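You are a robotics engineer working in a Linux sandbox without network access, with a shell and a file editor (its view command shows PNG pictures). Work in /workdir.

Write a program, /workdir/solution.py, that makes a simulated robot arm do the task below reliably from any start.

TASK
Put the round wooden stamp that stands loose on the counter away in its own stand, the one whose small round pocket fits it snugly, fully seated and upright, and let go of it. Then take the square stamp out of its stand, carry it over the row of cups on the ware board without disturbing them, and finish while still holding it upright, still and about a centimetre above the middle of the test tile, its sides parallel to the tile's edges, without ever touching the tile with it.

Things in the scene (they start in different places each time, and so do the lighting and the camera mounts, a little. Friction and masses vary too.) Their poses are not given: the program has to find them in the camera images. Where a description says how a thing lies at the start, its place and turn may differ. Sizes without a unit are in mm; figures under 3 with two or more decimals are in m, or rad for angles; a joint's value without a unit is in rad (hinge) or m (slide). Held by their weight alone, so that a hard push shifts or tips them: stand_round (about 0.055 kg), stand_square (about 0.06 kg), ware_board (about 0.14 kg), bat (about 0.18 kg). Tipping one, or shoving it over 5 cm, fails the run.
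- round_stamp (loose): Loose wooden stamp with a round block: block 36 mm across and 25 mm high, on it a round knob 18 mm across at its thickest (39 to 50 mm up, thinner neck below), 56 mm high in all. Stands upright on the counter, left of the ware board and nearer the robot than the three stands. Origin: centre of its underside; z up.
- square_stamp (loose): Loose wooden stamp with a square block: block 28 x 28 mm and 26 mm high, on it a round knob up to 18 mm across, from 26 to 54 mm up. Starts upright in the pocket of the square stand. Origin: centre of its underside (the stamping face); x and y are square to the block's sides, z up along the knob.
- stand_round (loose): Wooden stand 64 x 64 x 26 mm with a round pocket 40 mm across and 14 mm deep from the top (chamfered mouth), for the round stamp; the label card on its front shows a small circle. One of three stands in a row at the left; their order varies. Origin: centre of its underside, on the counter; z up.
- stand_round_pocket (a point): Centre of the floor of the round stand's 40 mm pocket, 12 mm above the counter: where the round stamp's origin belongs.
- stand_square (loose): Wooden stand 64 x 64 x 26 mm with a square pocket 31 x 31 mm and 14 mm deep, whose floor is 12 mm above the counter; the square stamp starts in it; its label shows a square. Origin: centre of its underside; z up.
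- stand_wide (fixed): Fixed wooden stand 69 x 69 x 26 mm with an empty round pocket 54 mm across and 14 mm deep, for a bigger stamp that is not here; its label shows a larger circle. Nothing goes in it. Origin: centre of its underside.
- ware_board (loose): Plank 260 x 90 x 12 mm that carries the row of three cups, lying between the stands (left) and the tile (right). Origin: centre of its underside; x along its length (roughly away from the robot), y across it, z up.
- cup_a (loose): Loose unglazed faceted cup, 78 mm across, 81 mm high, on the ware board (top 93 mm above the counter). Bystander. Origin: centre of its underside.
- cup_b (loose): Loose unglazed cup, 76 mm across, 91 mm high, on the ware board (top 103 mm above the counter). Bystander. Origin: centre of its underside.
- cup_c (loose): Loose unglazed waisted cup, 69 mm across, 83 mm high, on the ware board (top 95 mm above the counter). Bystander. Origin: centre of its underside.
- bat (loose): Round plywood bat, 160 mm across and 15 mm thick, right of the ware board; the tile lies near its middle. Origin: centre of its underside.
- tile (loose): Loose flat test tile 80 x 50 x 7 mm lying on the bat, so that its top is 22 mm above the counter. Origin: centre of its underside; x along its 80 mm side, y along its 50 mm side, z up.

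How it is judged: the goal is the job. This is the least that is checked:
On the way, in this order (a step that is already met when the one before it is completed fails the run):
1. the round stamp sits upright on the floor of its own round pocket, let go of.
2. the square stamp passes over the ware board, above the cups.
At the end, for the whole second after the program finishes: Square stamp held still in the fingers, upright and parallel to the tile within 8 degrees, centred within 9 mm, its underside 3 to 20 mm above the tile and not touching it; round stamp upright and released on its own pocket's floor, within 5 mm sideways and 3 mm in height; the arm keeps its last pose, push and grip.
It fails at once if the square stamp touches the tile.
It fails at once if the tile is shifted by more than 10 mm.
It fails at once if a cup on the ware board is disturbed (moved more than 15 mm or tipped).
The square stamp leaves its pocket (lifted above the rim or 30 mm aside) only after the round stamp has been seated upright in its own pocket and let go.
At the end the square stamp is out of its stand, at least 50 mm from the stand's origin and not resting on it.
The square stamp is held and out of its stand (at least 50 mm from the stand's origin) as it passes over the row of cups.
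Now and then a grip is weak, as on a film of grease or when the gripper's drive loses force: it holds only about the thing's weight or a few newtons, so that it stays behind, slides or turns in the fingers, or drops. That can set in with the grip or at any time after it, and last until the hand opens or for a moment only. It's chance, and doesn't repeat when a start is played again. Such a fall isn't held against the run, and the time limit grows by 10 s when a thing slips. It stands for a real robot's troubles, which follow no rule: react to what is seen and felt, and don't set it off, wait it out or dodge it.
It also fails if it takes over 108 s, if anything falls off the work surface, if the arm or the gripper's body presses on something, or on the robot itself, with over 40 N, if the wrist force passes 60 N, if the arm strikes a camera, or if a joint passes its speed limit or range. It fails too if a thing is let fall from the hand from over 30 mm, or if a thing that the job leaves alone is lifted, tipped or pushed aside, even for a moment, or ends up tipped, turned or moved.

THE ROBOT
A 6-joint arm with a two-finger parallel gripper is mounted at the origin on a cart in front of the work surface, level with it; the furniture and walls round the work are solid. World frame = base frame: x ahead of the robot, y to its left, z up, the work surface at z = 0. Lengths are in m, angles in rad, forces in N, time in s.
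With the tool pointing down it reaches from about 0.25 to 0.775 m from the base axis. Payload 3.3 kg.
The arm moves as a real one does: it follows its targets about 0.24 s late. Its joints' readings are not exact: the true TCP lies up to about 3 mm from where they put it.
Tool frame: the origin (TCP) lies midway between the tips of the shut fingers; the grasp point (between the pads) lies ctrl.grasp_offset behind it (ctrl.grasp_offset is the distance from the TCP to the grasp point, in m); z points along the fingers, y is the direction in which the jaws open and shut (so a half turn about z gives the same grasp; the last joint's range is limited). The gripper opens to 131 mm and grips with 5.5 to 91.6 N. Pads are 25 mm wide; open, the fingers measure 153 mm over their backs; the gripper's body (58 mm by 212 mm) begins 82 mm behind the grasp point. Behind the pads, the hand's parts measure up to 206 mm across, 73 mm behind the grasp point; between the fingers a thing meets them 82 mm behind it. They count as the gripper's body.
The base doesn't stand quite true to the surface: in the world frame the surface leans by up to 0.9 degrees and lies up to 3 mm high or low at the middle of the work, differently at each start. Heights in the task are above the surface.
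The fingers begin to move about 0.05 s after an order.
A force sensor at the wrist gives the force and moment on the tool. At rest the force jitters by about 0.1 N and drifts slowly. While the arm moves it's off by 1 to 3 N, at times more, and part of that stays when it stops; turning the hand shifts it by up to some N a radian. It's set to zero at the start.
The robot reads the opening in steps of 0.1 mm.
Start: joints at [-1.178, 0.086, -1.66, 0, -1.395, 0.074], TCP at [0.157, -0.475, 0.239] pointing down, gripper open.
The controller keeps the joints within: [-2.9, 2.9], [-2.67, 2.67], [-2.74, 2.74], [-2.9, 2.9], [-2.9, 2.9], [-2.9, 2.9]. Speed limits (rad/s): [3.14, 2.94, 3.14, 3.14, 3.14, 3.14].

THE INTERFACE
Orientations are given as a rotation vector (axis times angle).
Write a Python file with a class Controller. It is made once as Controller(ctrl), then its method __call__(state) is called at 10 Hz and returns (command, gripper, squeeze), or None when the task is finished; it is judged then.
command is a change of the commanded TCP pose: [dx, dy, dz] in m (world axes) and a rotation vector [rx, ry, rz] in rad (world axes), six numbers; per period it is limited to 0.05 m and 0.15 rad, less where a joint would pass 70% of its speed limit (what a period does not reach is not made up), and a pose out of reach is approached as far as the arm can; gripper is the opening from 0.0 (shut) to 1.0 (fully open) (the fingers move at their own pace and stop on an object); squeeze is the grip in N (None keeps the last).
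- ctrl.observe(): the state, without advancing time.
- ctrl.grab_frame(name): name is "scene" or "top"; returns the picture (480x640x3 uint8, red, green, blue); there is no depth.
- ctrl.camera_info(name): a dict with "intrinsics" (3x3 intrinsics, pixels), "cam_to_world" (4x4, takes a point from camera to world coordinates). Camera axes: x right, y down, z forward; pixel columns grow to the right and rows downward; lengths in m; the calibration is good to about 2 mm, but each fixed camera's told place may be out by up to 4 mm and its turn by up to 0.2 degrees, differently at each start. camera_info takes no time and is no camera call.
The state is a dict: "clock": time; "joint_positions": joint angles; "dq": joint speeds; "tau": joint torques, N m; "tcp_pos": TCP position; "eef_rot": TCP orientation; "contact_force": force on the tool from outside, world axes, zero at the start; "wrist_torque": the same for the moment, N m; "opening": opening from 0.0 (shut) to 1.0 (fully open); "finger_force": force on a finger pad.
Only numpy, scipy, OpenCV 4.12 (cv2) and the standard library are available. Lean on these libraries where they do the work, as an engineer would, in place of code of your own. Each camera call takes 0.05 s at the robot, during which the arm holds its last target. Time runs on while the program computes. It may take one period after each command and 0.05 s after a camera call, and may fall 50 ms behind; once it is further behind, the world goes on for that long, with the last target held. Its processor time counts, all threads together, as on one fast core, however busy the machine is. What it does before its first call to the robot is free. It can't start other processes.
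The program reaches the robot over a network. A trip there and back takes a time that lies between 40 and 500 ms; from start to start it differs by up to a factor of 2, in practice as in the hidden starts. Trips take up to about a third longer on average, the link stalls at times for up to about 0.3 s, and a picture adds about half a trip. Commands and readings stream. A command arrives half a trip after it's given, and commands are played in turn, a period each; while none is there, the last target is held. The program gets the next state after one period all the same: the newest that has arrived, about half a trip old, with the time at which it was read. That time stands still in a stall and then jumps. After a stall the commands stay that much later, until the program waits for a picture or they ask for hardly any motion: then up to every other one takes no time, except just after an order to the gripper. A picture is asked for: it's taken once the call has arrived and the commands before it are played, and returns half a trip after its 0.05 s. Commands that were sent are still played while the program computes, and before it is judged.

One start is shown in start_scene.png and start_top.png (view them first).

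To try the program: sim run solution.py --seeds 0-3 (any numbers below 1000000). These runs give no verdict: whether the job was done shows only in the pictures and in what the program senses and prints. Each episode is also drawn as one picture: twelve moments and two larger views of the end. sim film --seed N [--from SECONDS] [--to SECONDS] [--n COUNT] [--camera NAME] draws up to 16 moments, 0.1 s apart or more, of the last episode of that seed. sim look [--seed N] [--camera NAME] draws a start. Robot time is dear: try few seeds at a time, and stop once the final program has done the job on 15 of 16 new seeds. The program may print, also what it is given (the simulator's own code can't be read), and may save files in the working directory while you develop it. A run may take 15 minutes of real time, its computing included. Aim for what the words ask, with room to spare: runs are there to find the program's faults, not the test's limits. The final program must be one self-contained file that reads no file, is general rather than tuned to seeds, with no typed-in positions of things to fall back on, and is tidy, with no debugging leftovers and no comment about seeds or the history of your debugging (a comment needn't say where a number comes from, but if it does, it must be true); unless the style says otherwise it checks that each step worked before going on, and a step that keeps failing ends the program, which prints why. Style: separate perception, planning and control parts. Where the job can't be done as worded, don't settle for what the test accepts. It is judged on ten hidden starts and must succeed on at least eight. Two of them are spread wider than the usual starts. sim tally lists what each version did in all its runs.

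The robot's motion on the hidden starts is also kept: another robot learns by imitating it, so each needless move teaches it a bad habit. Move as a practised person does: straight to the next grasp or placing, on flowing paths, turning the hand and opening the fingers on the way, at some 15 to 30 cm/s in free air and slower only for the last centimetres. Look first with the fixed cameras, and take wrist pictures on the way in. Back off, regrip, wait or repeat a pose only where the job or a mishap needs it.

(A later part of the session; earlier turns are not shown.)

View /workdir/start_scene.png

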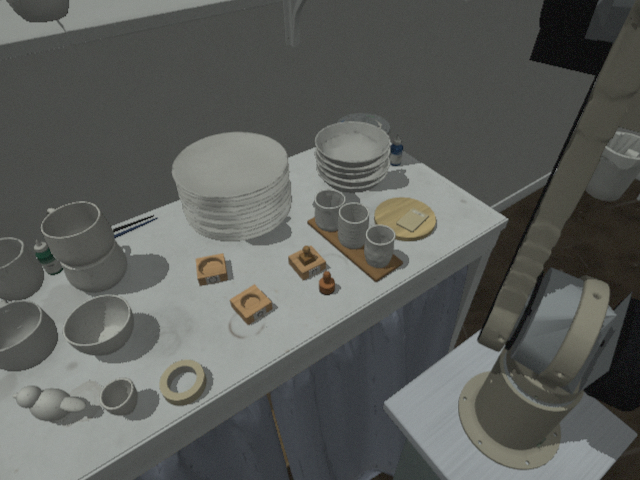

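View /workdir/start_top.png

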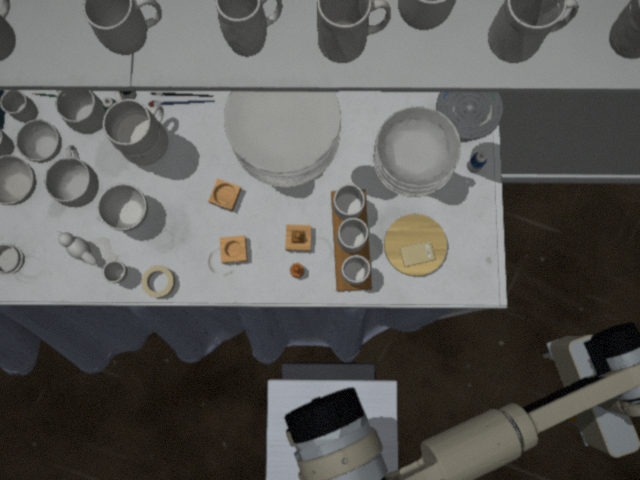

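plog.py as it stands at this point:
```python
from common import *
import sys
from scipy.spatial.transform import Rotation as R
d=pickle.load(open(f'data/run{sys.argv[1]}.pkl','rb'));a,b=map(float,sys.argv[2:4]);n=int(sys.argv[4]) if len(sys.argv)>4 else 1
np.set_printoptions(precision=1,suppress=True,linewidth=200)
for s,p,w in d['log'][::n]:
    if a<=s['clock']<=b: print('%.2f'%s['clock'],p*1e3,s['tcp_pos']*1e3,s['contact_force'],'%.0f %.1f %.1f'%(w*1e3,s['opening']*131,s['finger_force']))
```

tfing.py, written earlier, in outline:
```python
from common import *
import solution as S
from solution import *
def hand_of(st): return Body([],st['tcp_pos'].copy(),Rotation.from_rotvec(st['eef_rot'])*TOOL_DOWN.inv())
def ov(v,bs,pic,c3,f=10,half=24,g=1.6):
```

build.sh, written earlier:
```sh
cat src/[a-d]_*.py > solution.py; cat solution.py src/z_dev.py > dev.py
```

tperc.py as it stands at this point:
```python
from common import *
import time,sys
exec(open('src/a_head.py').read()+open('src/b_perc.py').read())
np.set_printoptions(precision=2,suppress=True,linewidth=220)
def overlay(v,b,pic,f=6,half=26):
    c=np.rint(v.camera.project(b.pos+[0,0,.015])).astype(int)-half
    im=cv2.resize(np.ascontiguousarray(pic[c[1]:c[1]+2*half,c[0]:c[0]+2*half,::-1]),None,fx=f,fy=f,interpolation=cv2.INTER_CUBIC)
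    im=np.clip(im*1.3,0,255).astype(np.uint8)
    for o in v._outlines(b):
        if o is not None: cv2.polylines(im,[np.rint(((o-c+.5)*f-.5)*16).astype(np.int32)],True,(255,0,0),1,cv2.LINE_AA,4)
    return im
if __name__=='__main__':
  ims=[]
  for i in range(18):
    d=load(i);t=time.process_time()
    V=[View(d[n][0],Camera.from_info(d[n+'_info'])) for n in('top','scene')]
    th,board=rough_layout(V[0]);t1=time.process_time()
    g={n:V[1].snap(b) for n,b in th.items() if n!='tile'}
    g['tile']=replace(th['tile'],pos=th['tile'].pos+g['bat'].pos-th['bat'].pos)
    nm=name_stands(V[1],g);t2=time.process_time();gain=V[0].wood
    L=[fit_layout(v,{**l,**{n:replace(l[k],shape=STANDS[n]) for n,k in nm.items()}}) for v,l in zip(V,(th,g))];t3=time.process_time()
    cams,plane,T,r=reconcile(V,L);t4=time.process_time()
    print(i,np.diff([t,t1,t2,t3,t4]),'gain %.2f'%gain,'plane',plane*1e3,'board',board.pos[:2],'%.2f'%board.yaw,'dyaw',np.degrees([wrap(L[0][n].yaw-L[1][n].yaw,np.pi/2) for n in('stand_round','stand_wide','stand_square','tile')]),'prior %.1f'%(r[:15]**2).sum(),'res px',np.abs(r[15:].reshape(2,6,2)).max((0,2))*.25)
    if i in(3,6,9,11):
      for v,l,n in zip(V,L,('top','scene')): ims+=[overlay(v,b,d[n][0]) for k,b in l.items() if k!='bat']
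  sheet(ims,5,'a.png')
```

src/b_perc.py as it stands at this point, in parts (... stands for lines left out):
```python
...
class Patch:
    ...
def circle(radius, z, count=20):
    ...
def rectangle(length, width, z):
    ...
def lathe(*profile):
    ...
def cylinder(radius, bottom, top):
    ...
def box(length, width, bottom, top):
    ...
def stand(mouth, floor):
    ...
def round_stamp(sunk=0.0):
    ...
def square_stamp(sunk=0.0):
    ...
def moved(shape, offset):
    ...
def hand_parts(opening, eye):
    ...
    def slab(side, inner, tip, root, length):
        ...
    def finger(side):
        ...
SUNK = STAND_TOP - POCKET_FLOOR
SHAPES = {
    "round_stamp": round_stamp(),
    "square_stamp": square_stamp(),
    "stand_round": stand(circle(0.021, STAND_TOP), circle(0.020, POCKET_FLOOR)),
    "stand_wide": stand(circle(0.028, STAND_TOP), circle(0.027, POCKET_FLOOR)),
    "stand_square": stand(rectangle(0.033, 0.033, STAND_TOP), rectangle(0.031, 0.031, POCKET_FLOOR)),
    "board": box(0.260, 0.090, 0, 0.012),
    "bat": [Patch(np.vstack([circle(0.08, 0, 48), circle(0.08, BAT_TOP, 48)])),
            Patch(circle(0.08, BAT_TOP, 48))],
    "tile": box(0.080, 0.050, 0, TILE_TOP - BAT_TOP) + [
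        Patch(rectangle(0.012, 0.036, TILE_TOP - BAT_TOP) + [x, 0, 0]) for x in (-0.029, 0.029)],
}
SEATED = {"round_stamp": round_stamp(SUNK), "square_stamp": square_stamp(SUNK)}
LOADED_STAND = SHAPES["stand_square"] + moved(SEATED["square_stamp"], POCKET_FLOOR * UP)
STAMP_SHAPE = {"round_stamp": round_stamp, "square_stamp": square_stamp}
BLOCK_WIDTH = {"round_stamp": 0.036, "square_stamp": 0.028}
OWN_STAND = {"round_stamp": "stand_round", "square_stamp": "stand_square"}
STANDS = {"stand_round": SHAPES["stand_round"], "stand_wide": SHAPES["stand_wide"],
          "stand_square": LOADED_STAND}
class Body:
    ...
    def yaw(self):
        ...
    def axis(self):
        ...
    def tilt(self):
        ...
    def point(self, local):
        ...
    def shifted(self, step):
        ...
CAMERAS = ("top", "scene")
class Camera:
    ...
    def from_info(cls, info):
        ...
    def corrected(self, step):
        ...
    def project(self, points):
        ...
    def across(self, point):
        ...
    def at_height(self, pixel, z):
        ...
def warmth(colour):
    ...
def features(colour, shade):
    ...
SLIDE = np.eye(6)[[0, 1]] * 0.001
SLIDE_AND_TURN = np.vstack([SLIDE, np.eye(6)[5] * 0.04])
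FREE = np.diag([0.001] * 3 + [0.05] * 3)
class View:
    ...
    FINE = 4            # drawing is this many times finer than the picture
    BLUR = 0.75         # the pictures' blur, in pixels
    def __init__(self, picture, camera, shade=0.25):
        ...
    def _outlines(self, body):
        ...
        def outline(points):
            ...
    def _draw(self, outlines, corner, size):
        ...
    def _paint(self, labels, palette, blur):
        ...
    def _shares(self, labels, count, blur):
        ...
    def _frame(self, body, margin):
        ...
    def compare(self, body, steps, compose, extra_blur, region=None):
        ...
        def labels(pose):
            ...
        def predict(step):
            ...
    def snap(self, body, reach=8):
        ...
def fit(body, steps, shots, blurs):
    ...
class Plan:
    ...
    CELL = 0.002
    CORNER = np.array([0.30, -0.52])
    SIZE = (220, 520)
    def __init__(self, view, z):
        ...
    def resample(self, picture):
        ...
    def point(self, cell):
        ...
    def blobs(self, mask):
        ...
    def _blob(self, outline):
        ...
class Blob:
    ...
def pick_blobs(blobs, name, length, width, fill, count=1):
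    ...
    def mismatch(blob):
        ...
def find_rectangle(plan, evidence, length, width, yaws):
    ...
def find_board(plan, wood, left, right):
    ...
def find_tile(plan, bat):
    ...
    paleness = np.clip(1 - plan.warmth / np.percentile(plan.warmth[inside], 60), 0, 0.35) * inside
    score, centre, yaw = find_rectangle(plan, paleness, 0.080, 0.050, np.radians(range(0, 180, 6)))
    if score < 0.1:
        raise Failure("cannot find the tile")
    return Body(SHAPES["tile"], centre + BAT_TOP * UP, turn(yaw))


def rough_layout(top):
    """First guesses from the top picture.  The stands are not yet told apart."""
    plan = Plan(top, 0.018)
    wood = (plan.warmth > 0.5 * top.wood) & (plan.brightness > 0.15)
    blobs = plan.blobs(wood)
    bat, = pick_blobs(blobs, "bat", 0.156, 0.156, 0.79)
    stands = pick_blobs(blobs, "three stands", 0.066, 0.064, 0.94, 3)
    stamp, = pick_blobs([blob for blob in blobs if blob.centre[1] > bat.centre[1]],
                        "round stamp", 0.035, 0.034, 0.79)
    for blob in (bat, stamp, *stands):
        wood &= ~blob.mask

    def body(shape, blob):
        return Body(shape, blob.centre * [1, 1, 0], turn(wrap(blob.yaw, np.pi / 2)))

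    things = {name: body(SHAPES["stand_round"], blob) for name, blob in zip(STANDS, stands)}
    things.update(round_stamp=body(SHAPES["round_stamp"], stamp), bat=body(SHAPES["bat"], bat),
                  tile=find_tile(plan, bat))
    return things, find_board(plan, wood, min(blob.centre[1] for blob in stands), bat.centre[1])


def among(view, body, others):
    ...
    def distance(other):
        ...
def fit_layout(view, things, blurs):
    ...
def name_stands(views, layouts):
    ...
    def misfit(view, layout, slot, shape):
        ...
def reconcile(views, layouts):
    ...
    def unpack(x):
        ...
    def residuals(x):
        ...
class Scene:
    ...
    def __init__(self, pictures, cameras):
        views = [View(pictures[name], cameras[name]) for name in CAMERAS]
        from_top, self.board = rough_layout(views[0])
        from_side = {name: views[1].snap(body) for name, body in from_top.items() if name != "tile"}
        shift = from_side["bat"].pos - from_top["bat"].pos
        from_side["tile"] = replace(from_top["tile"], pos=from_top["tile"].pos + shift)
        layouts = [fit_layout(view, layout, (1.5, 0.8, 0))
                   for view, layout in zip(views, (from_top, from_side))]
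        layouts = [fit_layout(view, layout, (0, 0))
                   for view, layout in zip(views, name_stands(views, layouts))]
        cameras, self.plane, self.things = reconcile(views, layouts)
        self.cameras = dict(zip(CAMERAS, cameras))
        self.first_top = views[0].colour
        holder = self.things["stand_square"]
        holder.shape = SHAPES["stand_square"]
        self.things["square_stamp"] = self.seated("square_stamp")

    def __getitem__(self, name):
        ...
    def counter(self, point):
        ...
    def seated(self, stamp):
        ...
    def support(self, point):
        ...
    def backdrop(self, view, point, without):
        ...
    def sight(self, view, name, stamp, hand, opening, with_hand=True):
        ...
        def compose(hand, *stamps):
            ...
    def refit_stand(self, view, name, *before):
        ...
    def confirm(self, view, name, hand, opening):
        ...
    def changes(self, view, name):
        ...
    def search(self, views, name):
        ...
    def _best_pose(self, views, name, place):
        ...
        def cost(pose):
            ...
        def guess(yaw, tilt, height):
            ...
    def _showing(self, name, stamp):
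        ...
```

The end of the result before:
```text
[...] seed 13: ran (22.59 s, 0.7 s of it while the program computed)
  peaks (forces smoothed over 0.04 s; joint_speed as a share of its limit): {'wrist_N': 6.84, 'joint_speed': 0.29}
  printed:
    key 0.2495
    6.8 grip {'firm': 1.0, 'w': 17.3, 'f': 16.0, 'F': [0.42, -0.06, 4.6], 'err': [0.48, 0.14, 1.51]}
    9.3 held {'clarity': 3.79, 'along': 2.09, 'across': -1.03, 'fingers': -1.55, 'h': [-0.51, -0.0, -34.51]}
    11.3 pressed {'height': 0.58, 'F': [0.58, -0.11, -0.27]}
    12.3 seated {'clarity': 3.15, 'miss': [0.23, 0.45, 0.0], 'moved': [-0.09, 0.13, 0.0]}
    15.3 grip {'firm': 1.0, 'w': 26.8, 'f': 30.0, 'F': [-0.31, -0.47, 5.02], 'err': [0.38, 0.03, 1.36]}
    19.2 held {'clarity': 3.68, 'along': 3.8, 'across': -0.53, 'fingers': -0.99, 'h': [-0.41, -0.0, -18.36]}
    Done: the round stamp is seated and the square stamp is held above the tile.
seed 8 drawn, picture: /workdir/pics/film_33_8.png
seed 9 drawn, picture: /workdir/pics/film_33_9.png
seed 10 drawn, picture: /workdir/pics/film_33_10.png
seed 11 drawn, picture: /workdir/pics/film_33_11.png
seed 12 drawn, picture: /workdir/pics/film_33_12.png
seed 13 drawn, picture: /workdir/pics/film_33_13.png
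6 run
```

```bash
cd /workdir; python3 plog.py 8 5.9 14 ; echo; python3 plog.py 10 13.7 19 2; echo; python3 plog.py 11 6 12 3;echo;  python3 plog.py 11 14.6 18.6; cat > ttex.py <<'E'
from tfing import *
ims=[]
for i in (3,8,9,10,11,6,14,17):
    d=load(i);v=View(d['scene'][0],Camera.from_info(d['scene_info']))
    g=np.log(v.colour.sum(2)+.2)
    g=cv2.blur(g,(3,1))
    e=np.abs(g-cv2.GaussianBlur(g,(1,0),sigmaX=0,sigmaY=1.5))
    m=cv2.medianBlur(np.clip(cv2.dilate(e,np.ones((3,1)))*2000,0,255).astype(np.uint8),13)
    print(i,np.median(m[200:215,200:260]),np.median(m[280:340,260:330]))
    ims+=[cv2.resize(a[90:340,60:480],None,fx=1.1,fy=1.1) for a in(d['scene'][0][...,::-1],m*3.)]
sheet(ims,4,'a.png')
E
python3 ttex.py
```

View /workdir/pics/a.png

```text
5.96 [451.9 309.5  32.9] [452.2 309.4  36. ] [ 1.1 -0.1 -0.2] 0 27.8 0.0
6.06 [451.9 309.5  32.9] [452.4 309.5  35. ] [0.7 0.1 5.9] 0 17.3 16.0
6.17 [451.9 309.5  35.6] [452.6 309.6  35. ] [ 0.6 -0.1  7.2] 0 17.3 16.0
6.27 [451.9 309.5  34.3] [452.5 309.6  34.5] [ 0.8 -0.   0. ] 0 17.7 2.1
6.37 [451.9 309.5  32.9] [452.2 309.4  33.8] [1.2 0.3 0.1] 0 17.7 1.1
6.46 [451.9 309.5  32.9] [452.1 309.3  33.5] [1.2 0.3 0.1] 0 17.7 1.1
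6.56 [451.9 309.5  32.9] [452.1 309.3  33.4] [1.2 0.2 0.1] 0 17.7 1.1
6.67 [451.9 309.5  32.9] [452.1 309.3  33.5] [1.1 0.1 0.2] 44 17.7 1.1
6.77 [451.9 309.5  32.9] [452.1 309.3  33.4] [1.2 0.2 0.2] 44 17.7 1.1
6.86 [451.9 309.5  32.9] [452.1 309.3  33.5] [0.9 0.  0.1] 44 17.7 1.1
6.97 [451.9 309.5  32.9] [452.1 309.3  33.5] [1.1 0.2 0.3] 44 17.7 1.1
7.06 [451.9 309.5  32.9] [452.1 309.3  33.5] [ 1.  -0.1  0. ] 44 18.0 0.1
7.17 [451.9 309.5  32.9] [452.1 309.3  33.4] [1.  0.1 0.1] 44 35.5 0.0
7.26 [451.9 309.5  32.9] [452.1 309.2  33.4] [ 1. -0. -0.] 44 42.5 0.0
7.36 [451.9 309.5  32.9] [452.1 309.2  33.4] [ 1.  -0.   0.2] 44 43.5 0.0
7.47 [451.9 309.5  32.9] [452.1 309.2  33.5] [1.  0.1 0.1] 44 43.7 0.0
7.56 [451.9 309.5  32.9] [452.1 309.3  33.4] [1.  0.  0.1] 0 43.7 0.0
7.66 [451.9 309.5  32.9] [452.1 309.2  33.5] [ 0.9 -0.   0.2] 0 43.8 0.0
7.77 [451.9 309.5  32.9] [452.1 309.2  33.4] [ 1.  -0.   0.2] 0 44.0 0.0
7.87 [451.9 309.5  32.9] [452.1 309.2  33.4] [ 1.  -0.1  0.2] 0 44.0 0.0
7.97 [451.9 309.5  32.9] [452.1 309.2  33.4] [ 1.  -0.1  0.1] 0 43.1 0.0
8.07 [451.9 309.5  32.9] [452.1 309.2  33.4] [1.2 0.  0.1] 0 26.1 0.0
8.17 [451.9 309.5  32.9] [452.1 309.2  33.4] [ 0.9 -0.   0.3] 0 17.3 16.0
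8.26 [451.9 309.5  35.6] [452.1 309.2  33.4] [ 1.  -0.2  0. ] 0 17.3 16.0
8.37 [451.9 309.5  40.4] [452.1 309.2  33.4] [ 0.9 -0.1  0. ] 0 17.3 16.0
8.47 [451.9 309.5  45.3] [452.1 309.2  33.4] [ 1.  -0.2  0.1] 0 17.3 16.0
8.56 [452.2 309.4  54. ] [452.1 309.2  33.4] [ 0.9 -0.1  0.2] 0 17.3 16.0
8.66 [452.2 309.4  54. ] [452.  309.4  33.4] [1.  0.1 0.2] 0 17.7 2.9
8.76 [452.2 309.4  54. ] [451.9 309.4  33.4] [1.2 0.  0.1] 0 17.7 2.6
8.86 [452.2 309.4  54. ] [451.6 309.1  33.5] [1.8 0.6 0. ] 0 17.7 2.6
8.97 [452.2 309.4  54. ] [449.9 307.8  35.2] [ 1.9  0.1 -0.6] 0 17.7 2.6
9.07 [452.2 309.4  54. ] [449.3 307.3  40.2] [ 1.1 -0.3 -0.5] 0 17.2 16.0
9.16 [452.2 309.4  54. ] [450.5 308.3  46.9] [ 0.8 -0.7  0.2] 0 17.2 16.0
9.27 [452.2 309.4  56.7] [451.9 309.4  52.1] [ 0.7  0.6 -0.1] 0 17.2 16.0
9.37 [452.2 309.4  61.5] [452.  309.4  53.4] [ 1.   0.1 -0.1] 0 17.2 16.0
9.46 [452.  309.1  67.1] [451.8 309.3  53.6] [ 0.7  0.2 -0.5] 0 17.2 16.0
9.55 [449.2 306.   68.9] [451.8 309.3  53.8] [ 0.6  0.4 -0.4] 0 17.2 16.0
9.66 [448.2 305.   61.2] [451.9 309.4  54. ] [ 0.7  0.1 -0.4] 0 17.2 16.0
9.77 [448.2 305.   55.2] [451.9 309.4  54.6] [ 1.2  0.2 -0.5] 0 17.2 16.0
9.87 [448.2 305.   52.5] [451.8 309.3  56.3] [ 0.8 -0.1 -0.5] 0 17.2 16.0
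9.96 [448.2 305.   52.5] [451.8 309.3  59.5] [ 1.3  0.2 -0.5] 0 17.2 16.0
10.06 [448.2 305.   52.5] [451.7 309.2  64. ] [ 0.8  0.1 -1.1] 0 17.2 16.0
10.16 [448.2 305.   52.5] [452.2 309.6  68.1] [1.1 0.5 0.6] 0 17.2 16.0
10.27 [448.2 305.   52.5] [450.  307.6  66.4] [1.1 0.5 0.1] 0 17.2 16.0
10.36 [448.2 305.   52.5] [449.3 306.4  62.9] [ 1.   0.3 -0.3] 0 17.2 16.0
10.47 [448.2 305.   52.5] [448.8 305.6  58.5] [ 0.7  0.5 -1. ] 0 17.2 16.0
10.57 [448.2 305.   52.5] [448.5 305.1  55.5] [ 0.6  0.2 -0.5] 0 17.2 16.0
10.67 [448.2 305.   51.6] [448.4 304.9  54.1] [ 1.   0.5 -0.2] 0 17.2 16.0
10.76 [448.2 305.   50.1] [448.4 304.8  53.6] [ 0.9  0.1 -0.4] 0 17.2 16.0
10.87 [448.2 305.   48.4] [448.4 304.8  53.3] [ 1.   0.  -0.4] 0 17.2 16.0
10.97 [448.2 305.   46.6] [448.4 304.8  53.2] [ 0.8 -0.  -0.3] 0 17.2 16.0
11.05 [448.2 305.   44.9] [448.3 304.8  53.1] [ 1.1  0.  -0.2] 0 17.2 16.0
11.16 [448.2 305.   43.2] [448.3 304.8  52.9] [ 1.1  0.1 -0.3] 0 17.2 16.0
11.27 [448.2 305.   41.5] [448.4 304.8  52.3] [ 1.3  0.6 -0. ] 0 17.2 16.0
11.36 [448.2 305.   39.7] [448.4 304.8  51.3] [ 1.1 -0.5 -0.6] 0 17.2 16.0
11.47 [448.2 305.   38. ] [448.3 304.7  49.6] [ 1.   0.2 -0.3] 0 17.2 16.0
11.57 [448.2 305.   36.3] [448.3 304.7  48. ] [ 1.1  0.  -0.1] 0 17.2 16.0
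11.65 [448.2 305.   34.6] [448.2 304.8  46.6] [ 1.3  0.  -0.7] 0 17.2 16.0
11.76 [448.2 305.   32.9] [448.2 304.8  44.8] [ 1.1  0.2 -0. ] 0 17.2 16.0
11.86 [448.2 305.   31.3] [448.2 304.8  43.1] [ 1.  -0.  -0.3] 0 17.2 16.0
11.96 [448.2 305.   30.5] [448.2 304.8  41.4] [ 1.2  0.3 -0.3] 0 17.2 16.0
12.06 [448.2 305.   30.5] [448.2 304.8  39.6] [ 1.5 -0.2 -0.9] 0 17.2 16.0
12.17 [448.5 305.   38.5] [448.5 305.   38.5] [-1.1 -1.4 22.3] 0 17.2 16.0
12.27 [448.5 305.   38.5] [448.7 305.1  38.3] [-3.2 -3.1 29. ] 60 17.2 16.0
12.36 [448.5 305.   38.5] [449.  305.3  37.7] [-3.1 -5.4 30.6] 60 17.3 16.0
12.47 [448.5 305.   38.5] [449.4 305.3  36.4] [-3.  -6.6 30.8] 60 17.3 16.0
12.56 [448.5 305.   41.4] [449.5 305.2  35.5] [-3.2 -7.8 31.6] 60 17.3 16.0
12.66 [448.5 305.   50.1] [449.6 305.3  35.1] [4.2 1.6 3.8] 60 17.6 0.8
12.77 [448.5 305.   63.3] [449.2 305.   34.5] [ 0.8 -0.5 -0.4] 60 35.2 0.0
12.86 [448.5 305.   72. ] [448.9 304.7  34.5] [ 1.6 -0.4 -0.1] 60 54.2 0.0
12.97 [448.5 305.   74.9] [447.8 303.8  34.9] [ 1.2 -0.  -0.3] 60 59.4 0.0
13.06 [448.5 305.   74.9] [447.5 303.6  36.2] [ 1.3 -0.1 -0.4] 44 60.0 0.0
13.17 [448.5 305.   74.9] [446.7 303.   39. ] [ 1.2  0.1 -1.1] 44 60.0 0.0
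13.26 [448.5 305.   74.9] [446.8 303.1  45.1] [ 1.   0.4 -1.1] 44 60.0 0.0
13.37 [448.6 304.8  71.9] [448.  304.1  56.4] [0.3 0.3 0.1] 44 60.0 0.0

13.89 [435.  140.2  33.2] [435.4 140.1  31.9] [-1.1  0.1  7.1] 0 26.8 30.0
14.09 [435.  140.2  43.2] [435.5 140.1  31.3] [ 0.4 -0.3  1.2] 0 26.9 11.5
14.30 [435.1 139.3  67.9] [435.2 140.1  31. ] [ 0.5 -0.   1.2] 0 26.9 11.5
14.49 [436.3 125.6 110.3] [435.2 140.   30.9] [0.3 0.  0.7] 0 26.9 11.5
14.69 [439.5  90.4 138.9] [431.8 138.5  36.7] [-0.1 -0.1 -1.6] 0 26.9 11.5
14.90 [444.2  38.8 147.2] [434.1 138.6  59.7] [ 0.9  0.7 -2.2] 0 26.9 11.5
15.09 [449.2 -15.6 147.2] [436.  130.2  94. ] [ 2.2  0.  -0.2] 0 26.9 11.5
15.28 [454.1 -70.  147.2] [439.5 105.  126.2] [-0.5  1.  -1.1] 0 26.9 11.5
15.49 [ 459.1 -124.4  147.2] [444.   59.  143.6] [-0.2  1.1  0.4] 0 26.9 11.5
15.70 [ 464.  -178.8  147.2] [449.    4.3 148.6] [-2.3 -2.1  1.5] 0 26.9 11.5
15.89 [ 468.9 -232.8  141.8] [454.3 -47.4 151.1] [ 1.  -0.3 -0.9] 0 26.9 11.5
16.09 [ 472.4 -271.1  119.5] [ 459.1 -101.6  151.2] [ 1.  -1.8  0.5] 0 26.9 11.5
16.30 [ 472.9 -276.6   97.7] [ 464.3 -158.3  151.3] [-0.2  0.1 -0.4] 0 26.9 11.5
16.49 [ 472.9 -276.6   94.9] [ 468.8 -209.9  148.3] [ 0.8 -0.6 -0. ] 0 26.9 11.5
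16.68 [ 472.9 -276.6   94.9] [ 471.1 -252.2  133.5] [-0.5 -0.8  1.7] 0 26.9 11.5
17.52 [ 473.  -276.    84.8] [ 473.4 -276.6   95.8] [ 0.1 -0.1 -0.6] 0 26.9 11.5
17.73 [ 473.  -274.9   64. ] [ 473.2 -276.6   95.5] [-0.1 -0.2 -0.4] 0 26.9 11.5
17.92 [ 473.1 -274.5   55.9] [ 473.2 -276.7   95. ] [ 0.3 -0.5 -0.5] 0 26.9 11.5
18.12 [ 473.1 -274.2   49.9] [ 473.4 -276.8   87.7] [-0.1 -0.4  0.2] 0 26.9 11.5
18.32 [ 473.1 -274.2   49.9] [ 472.1 -276.1   70. ] [-1.2 -0.3 -0.7] 0 26.9 11.5
18.52 [ 473.1 -274.2   49.9] [ 472.1 -276.1   59.4] [ 0.  -0.7 -0.5] 0 26.9 11.5
18.71 [ 473.1 -274.2   49.9] [ 472.7 -275.1   53.1] [ 0.1  0.2 -0.8] 0 26.9 11.5

6.30 [398.6 248.3  44.5] [399.1 248.4  33.1] [0.2 0.5 6.8] 0 17.4 16.0
6.59 [419.1 250.7  80.6] [399.1 248.4  33.1] [0.1 0.5 6.8] 0 17.4 16.0
6.88 [496.2 259.7  93.5] [398.9 248.2  33.2] [0.9 1.1 3.2] 0 17.4 16.0
7.19 [566.6 267.9  84.9] [399.1 248.3  53.6] [-1.8 -0.1 -0.6] 0 17.6 16.0
7.49 [580.8 269.6  66.9] [444.2 257.2  90.8] [-1.6  0.8  0.4] 0 17.3 16.0
7.79 [580.8 269.6  66.9] [519.2 266.1  96.9] [1.9 0.3 1.1] 0 17.3 16.0
8.91 [582.2 273.2  64.2] [580.8 269.3  67.5] [ 0.1 -0.1 -0.4] 0 17.3 16.0
9.22 [582.9 274.8  58.9] [580.9 269.3  67.3] [ 0.2 -0.  -0.4] 0 17.3 16.0
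9.52 [582.9 274.8  53.1] [581.8 269.7  66.5] [ 0.3  0.  -0.5] 0 17.3 16.0
9.82 [582.9 274.8  47.3] [583.6 271.9  62.9] [ 0.3 -0.2 -0.1] 0 17.3 16.0
10.12 [582.9 274.8  44.5] [584.1 274.7  58.3] [0.3 0.4 0. ] 0 17.3 16.0
10.42 [582.9 274.8  44.5] [584.1 275.1  52.7] [-0.   0.4 -0. ] 0 17.3 16.0
10.71 [582.9 274.8  44.5] [583.1 274.5  46.6] [ 0.1  0.2 -0.5] 0 17.3 16.0
11.02 [583.  274.6  46.2] [583.1 274.7  46.3] [-2.5 -1.   8.9] 40 17.3 16.0

14.68 [524.7 387.2  27. ] [524.9 387.1  28.3] [ 0.1 -0.5  2.9] 0 26.7 30.0
14.76 [524.7 387.2  29.8] [524.9 387.1  28.3] [ 0.  -0.5  3.7] 0 26.5 30.0
14.87 [524.7 387.2  34.7] [525.  387.2  28.3] [0.1 0.  1.5] 0 26.7 22.5
14.97 [524.7 387.2  32.8] [524.9 387.1  27.6] [0.7 0.3 0.5] 0 27.1 1.7
15.06 [524.7 387.2  28.9] [524.7 386.9  27.2] [0.2 0.2 0.4] 0 27.1 1.5
15.17 [524.7 387.2  27. ] [524.7 386.9  27.1] [0.3 0.1 0.3] 0 27.1 1.5
15.27 [524.7 387.2  27. ] [524.6 387.   27.2] [0.2 0.2 0.2] 0 27.1 1.5
15.37 [524.7 387.2  27. ] [524.5 387.1  27.1] [0.2 0.  0.2] 0 27.1 1.5
15.47 [524.7 387.2  27. ] [524.5 387.1  27.1] [0.3 0.  0.2] 53 27.1 1.5
15.57 [524.7 387.2  27. ] [524.1 386.8  27.2] [ 0.2  0.2 -0.4] 53 27.1 1.5
15.68 [524.7 387.2  27. ] [523.2 386.1  28.4] [0.4 0.1 0.3] 53 27.1 1.5
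15.78 [524.7 387.2  27. ] [523.4 386.2  28.9] [ 0.3 -0.2  0. ] 53 27.1 1.5
15.86 [524.7 387.2  27. ] [523.4 386.2  28.9] [ 0.5 -0.   0.3] 53 27.1 1.5
15.97 [524.7 387.2  27. ] [523.4 386.2  28.9] [ 0.2 -0.4  0.1] 53 27.1 1.5
16.06 [524.7 387.2  27. ] [524.  386.7  28.9] [0.5 0.1 0.1] 53 33.5 0.0
16.17 [524.7 387.2  27. ] [524.4 387.   28.9] [0.4 0.  0.1] 54 50.2 0.0
16.27 [524.7 387.2  27. ] [524.6 387.2  28.9] [ 0.4 -0.2 -0. ] 54 52.8 0.0
16.37 [524.7 387.2  27. ] [524.7 387.3  28.9] [0.5 0.1 0.1] 54 53.0 0.0
16.48 [524.7 387.2  27. ] [524.7 387.3  28.5] [-0.1 -0.1  0. ] 0 53.0 0.0
16.57 [524.7 387.2  27. ] [524.6 387.2  27.9] [ 0.4 -0.1 -0. ] 0 53.0 0.0
16.65 [524.7 387.2  27. ] [524.5 387.1  27.6] [ 0.2  0.  -0.1] 0 53.0 0.0
16.76 [524.7 387.2  27. ] [524.5 387.1  27.4] [0.1 0.1 0.1] 0 53.7 0.0
16.87 [524.7 387.2  27. ] [524.5 387.1  27.4] [0.2 0.1 0.3] 0 54.0 0.0
16.98 [524.7 387.2  27. ] [524.5 387.1  27.4] [0.4 0.1 0.1] 0 54.0 0.0
17.07 [524.7 387.2  27. ] [524.5 387.1  27.4] [0.2 0.  0.1] 0 46.1 0.0
17.16 [524.7 387.2  27. ] [524.4 387.1  27.3] [ 0.1 -0.4  0.3] 0 26.9 7.0
17.27 [524.7 387.2  27. ] [524.5 387.1  27.3] [ 0.3 -0.   0.3] 0 26.7 30.0
17.36 [524.7 387.2  29.8] [524.5 387.1  27.3] [0.2 0.1 0.4] 0 26.7 30.0
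17.47 [524.7 387.2  28.4] [524.5 387.1  27.3] [ 0.2 -0.1  0.1] 0 27.1 1.5
17.57 [524.7 387.2  27. ] [524.5 387.1  27.3] [0.2 0.  0.1] 0 27.1 1.3
17.67 [524.7 387.2  27. ] [524.5 387.1  27.3] [0.3 0.  0.1] 0 27.1 1.3
17.76 [524.7 387.2  27. ] [524.5 387.1  27.3] [0.3 0.  0.2] 0 27.1 1.3
17.88 [524.7 387.2  27. ] [524.5 387.1  27.3] [0.2 0.  0.1] 53 27.1 1.3
17.96 [524.7 387.2  27. ] [524.5 387.1  27.3] [0.3 0.  0. ] 53 27.1 1.3
18.07 [524.7 387.2  27. ] [524.7 387.3  27.5] [ 0.3 -0.2 -0.3] 53 27.1 1.3
18.18 [524.7 387.2  27. ] [524.9 387.5  27.8] [ 0.3 -0.   0.1] 53 27.1 1.3
18.27 [524.7 387.2  27. ] [524.9 387.5  27.8] [ 0.4 -0.   0. ] 53 27.1 1.3
18.38 [524.7 387.2  27. ] [524.9 387.5  27.8] [0.3 0.1 0. ] 53 27.1 1.3
18.47 [524.7 387.2  27. ] [524.9 387.5  27.8] [0.3 0.  0.2] 53 34.9 0.0
18.57 [524.7 387.2  27. ] [524.9 387.5  27.8] [0.2 0.1 0.1] 54 50.2 0.0
3 95.0 10.0
8 86.0 8.0
9 127.0 8.0
10 62.0 13.0
11 87.0 15.0
6 102.0 9.0
14 67.0 11.0
17 84.0 10.0
```

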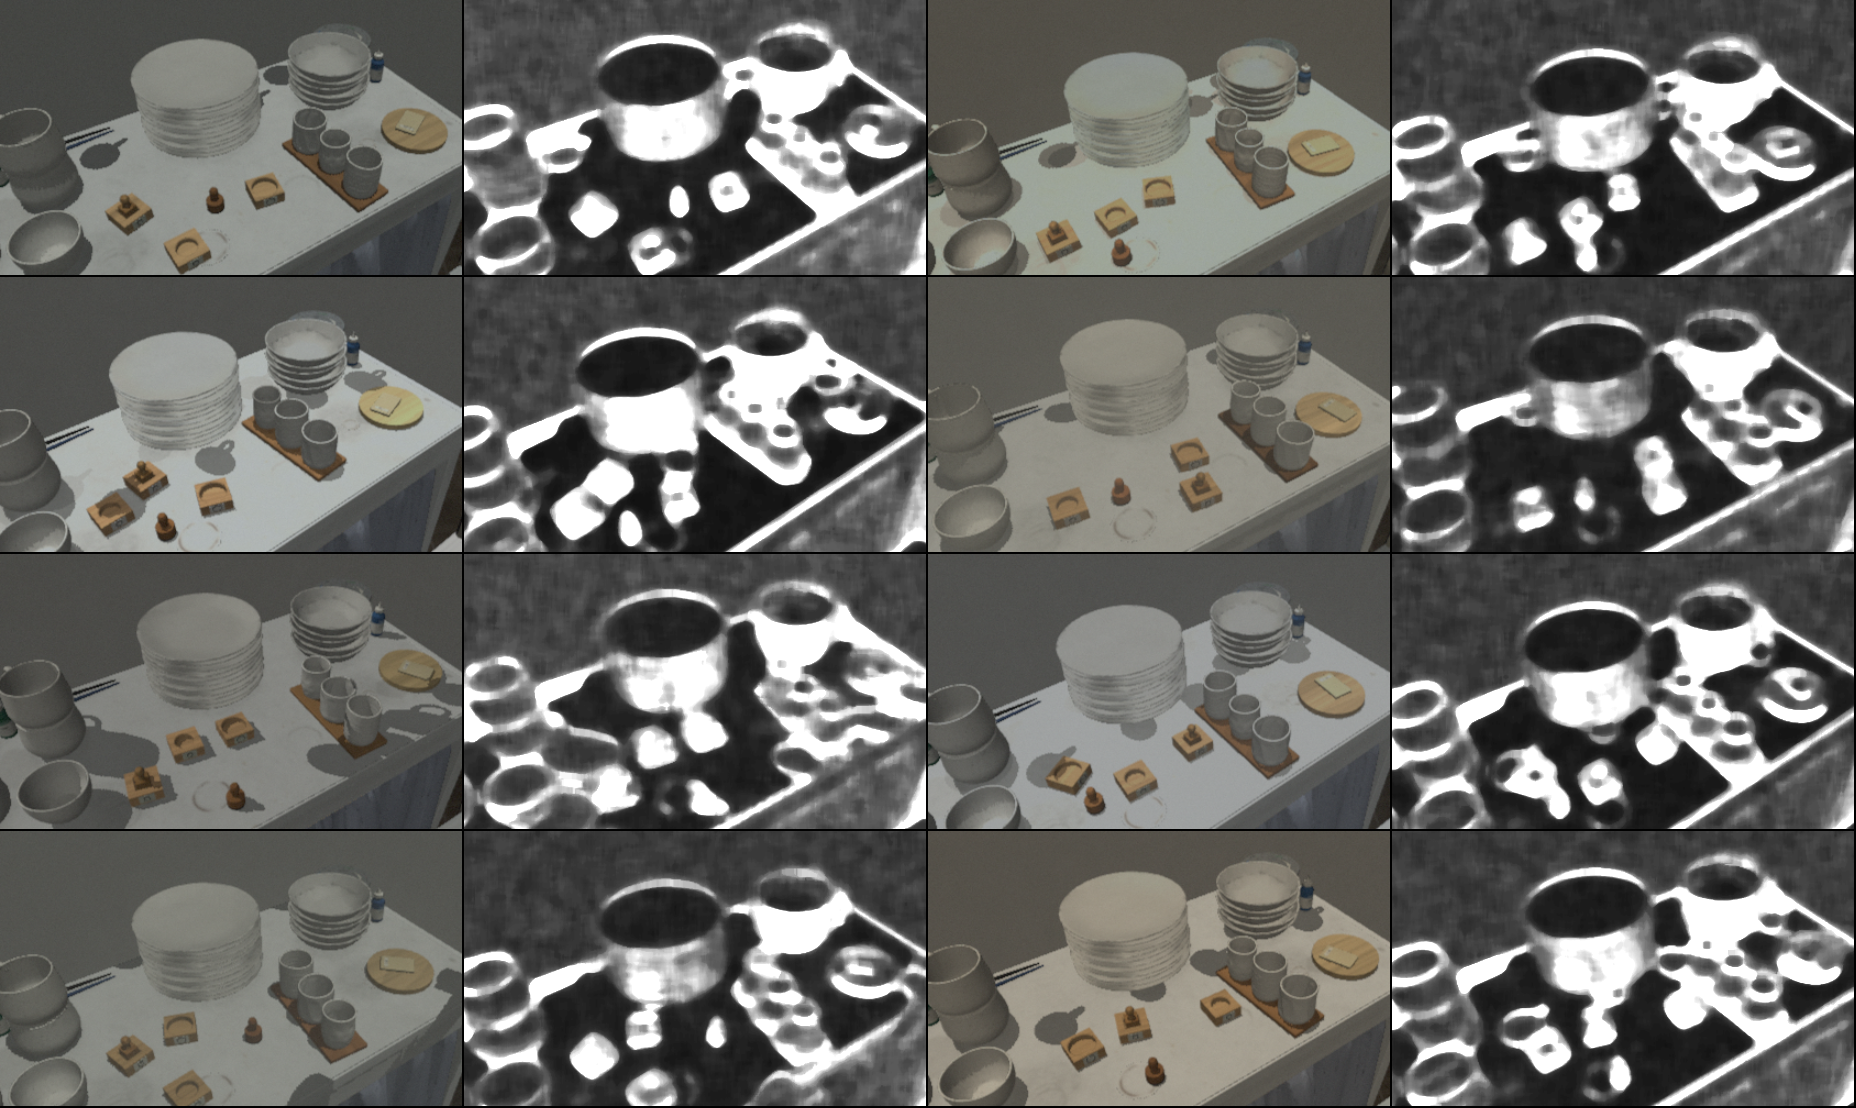

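```bash
cd /workdir; python3 - <<'E'
s=open('src/b_perc.py').read()
s=s.replace('''def rough_layout(''','''def find_stack(view, board):
    """The stack of plates behind the stands, by its ribbed side: x, y and radius, or None."""
    grey = cv2.blur(np.log(view.colour.sum(axis=2) + 0.2), (3, 1))
    ribs = np.abs(grey - cv2.GaussianBlur(grey, (1, 9), 1.5))
    ribs = cv2.medianBlur(np.clip(cv2.dilate(ribs, np.ones((3, 1))) / 0.02, 0, 1), 5)
    grid = np.mgrid[0.15:0.40:0.008, 0.0:0.35:0.008, 0.10:0.165:0.008].reshape(3, -1).T
    centres, radii = np.c_[grid[:, :2] + board.pos[:2], np.zeros(len(grid))], grid[:, 2]
    facing = np.arctan2(*(view.camera.pos - centres)[:, 1::-1].T)

    def ribbing(swings, margin, heights):
        angles = facing[:, None] + swings
        ring = (radii[:, None, None] + margin) * np.stack(
            [np.cos(angles), np.sin(angles), np.zeros_like(angles)], -1) + centres[:, None]
        pixels = view.camera.project(np.hstack([ring + z * UP for z in heights]))
        u, v = np.moveaxis(np.clip(pixels, 0, [639, 479]).astype(int), -1, 0)
        return ribs[v, u].mean(axis=1)

    front, flanks = np.linspace(-1.2, 1.2, 7), np.array([-1.57, 1.57])
    score = (ribbing(front, 0, (0.015, 0.05, 0.09)) + ribbing(flanks, -0.008, (0.03, 0.07, 0.11)) / 2
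             - ribbing(front, 0.015, (0,)) - ribbing(flanks, 0.010, (0.03, 0.07, 0.11)) / 2)
    best = np.argmax(score)
    print('stack',score[best],centres[best,:2]*1e3,radii[best]*1e3)
    return np.r_[centres[best, :2], radii[best]] if score[best] > 0.3 else None


def rough_layout(''')
s=s.replace('''        self.first_top = views[0].colour
''','''        self.first_top = views[0].colour
        self.stack = find_stack(views[1], self.board)
''')
open('src/b_perc.py','w').write(s)
E
sh build.sh; OMP_NUM_THREADS=1 python3 - <<'E'
from tfing import *
import time
for i in range(18):
    sc=scene_of(load(i))
t=time.process_time();d=load(0);find_stack(View(d['scene'][0],sc.cameras['scene']),sc.board);print(time.process_time()-t)
d=load(9);sc=scene_of(d);ims=[]
for n,box_ in(('top',(200,60,500,270)),('scene',(150,90,450,300))):
        im=cv2.resize(d[n][0][box_[1]:box_[3],box_[0]:box_[2],::-1],None,fx=3,fy=3,interpolation=cv2.INTER_CUBIC)
        for zz in(0,.15):
                p=sc.cameras[n].project(circle(sc.stack[2],zz,60)+[*sc.stack[:2],0])
                cv2.polylines(im,[np.rint((p-box_[:2]+.5)*3).astype(np.int32)],True,(0,0,255),1)
        ims.append(im)
sheet(ims,2,'a.png')
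E
```

View /workdir/pics/a.png

```text
stack 0.79510266 [790. 114.] 148.00000000000003
stack 0.6498456 [752. 122.] 132.0
stack 0.9035463 [790. 124.] 148.00000000000003
stack 0.8090956 [774. 122.] 140.0
stack 0.94233894 [794. 118.] 148.00000000000003
stack 0.9654901 [790. 124.] 148.00000000000003
stack 0.91322404 [796. 122.] 148.00000000000003
stack 0.83265567 [796. 112.] 156.0
stack 0.8239668 [796. 120.] 148.00000000000003
stack 0.6449488 [782. 122.] 148.00000000000003
stack 0.85688424 [792. 116.] 148.00000000000003
stack 0.78965044 [792. 116.] 148.00000000000003
stack 0.73022616 [796. 120.] 148.00000000000003
stack 0.7581481 [790. 122.] 148.00000000000003
stack 0.7553217 [802. 120.] 148.00000000000003
stack 0.997406 [784. 118.] 148.00000000000003
stack 0.7464079 [790. 120.] 148.00000000000003
stack 0.8625955 [798. 116.] 148.00000000000003
stack 0.7470133 [814. 156.] 148.00000000000003
0.1200370090000007
stack 0.6449488 [782. 122.] 148.00000000000003
```

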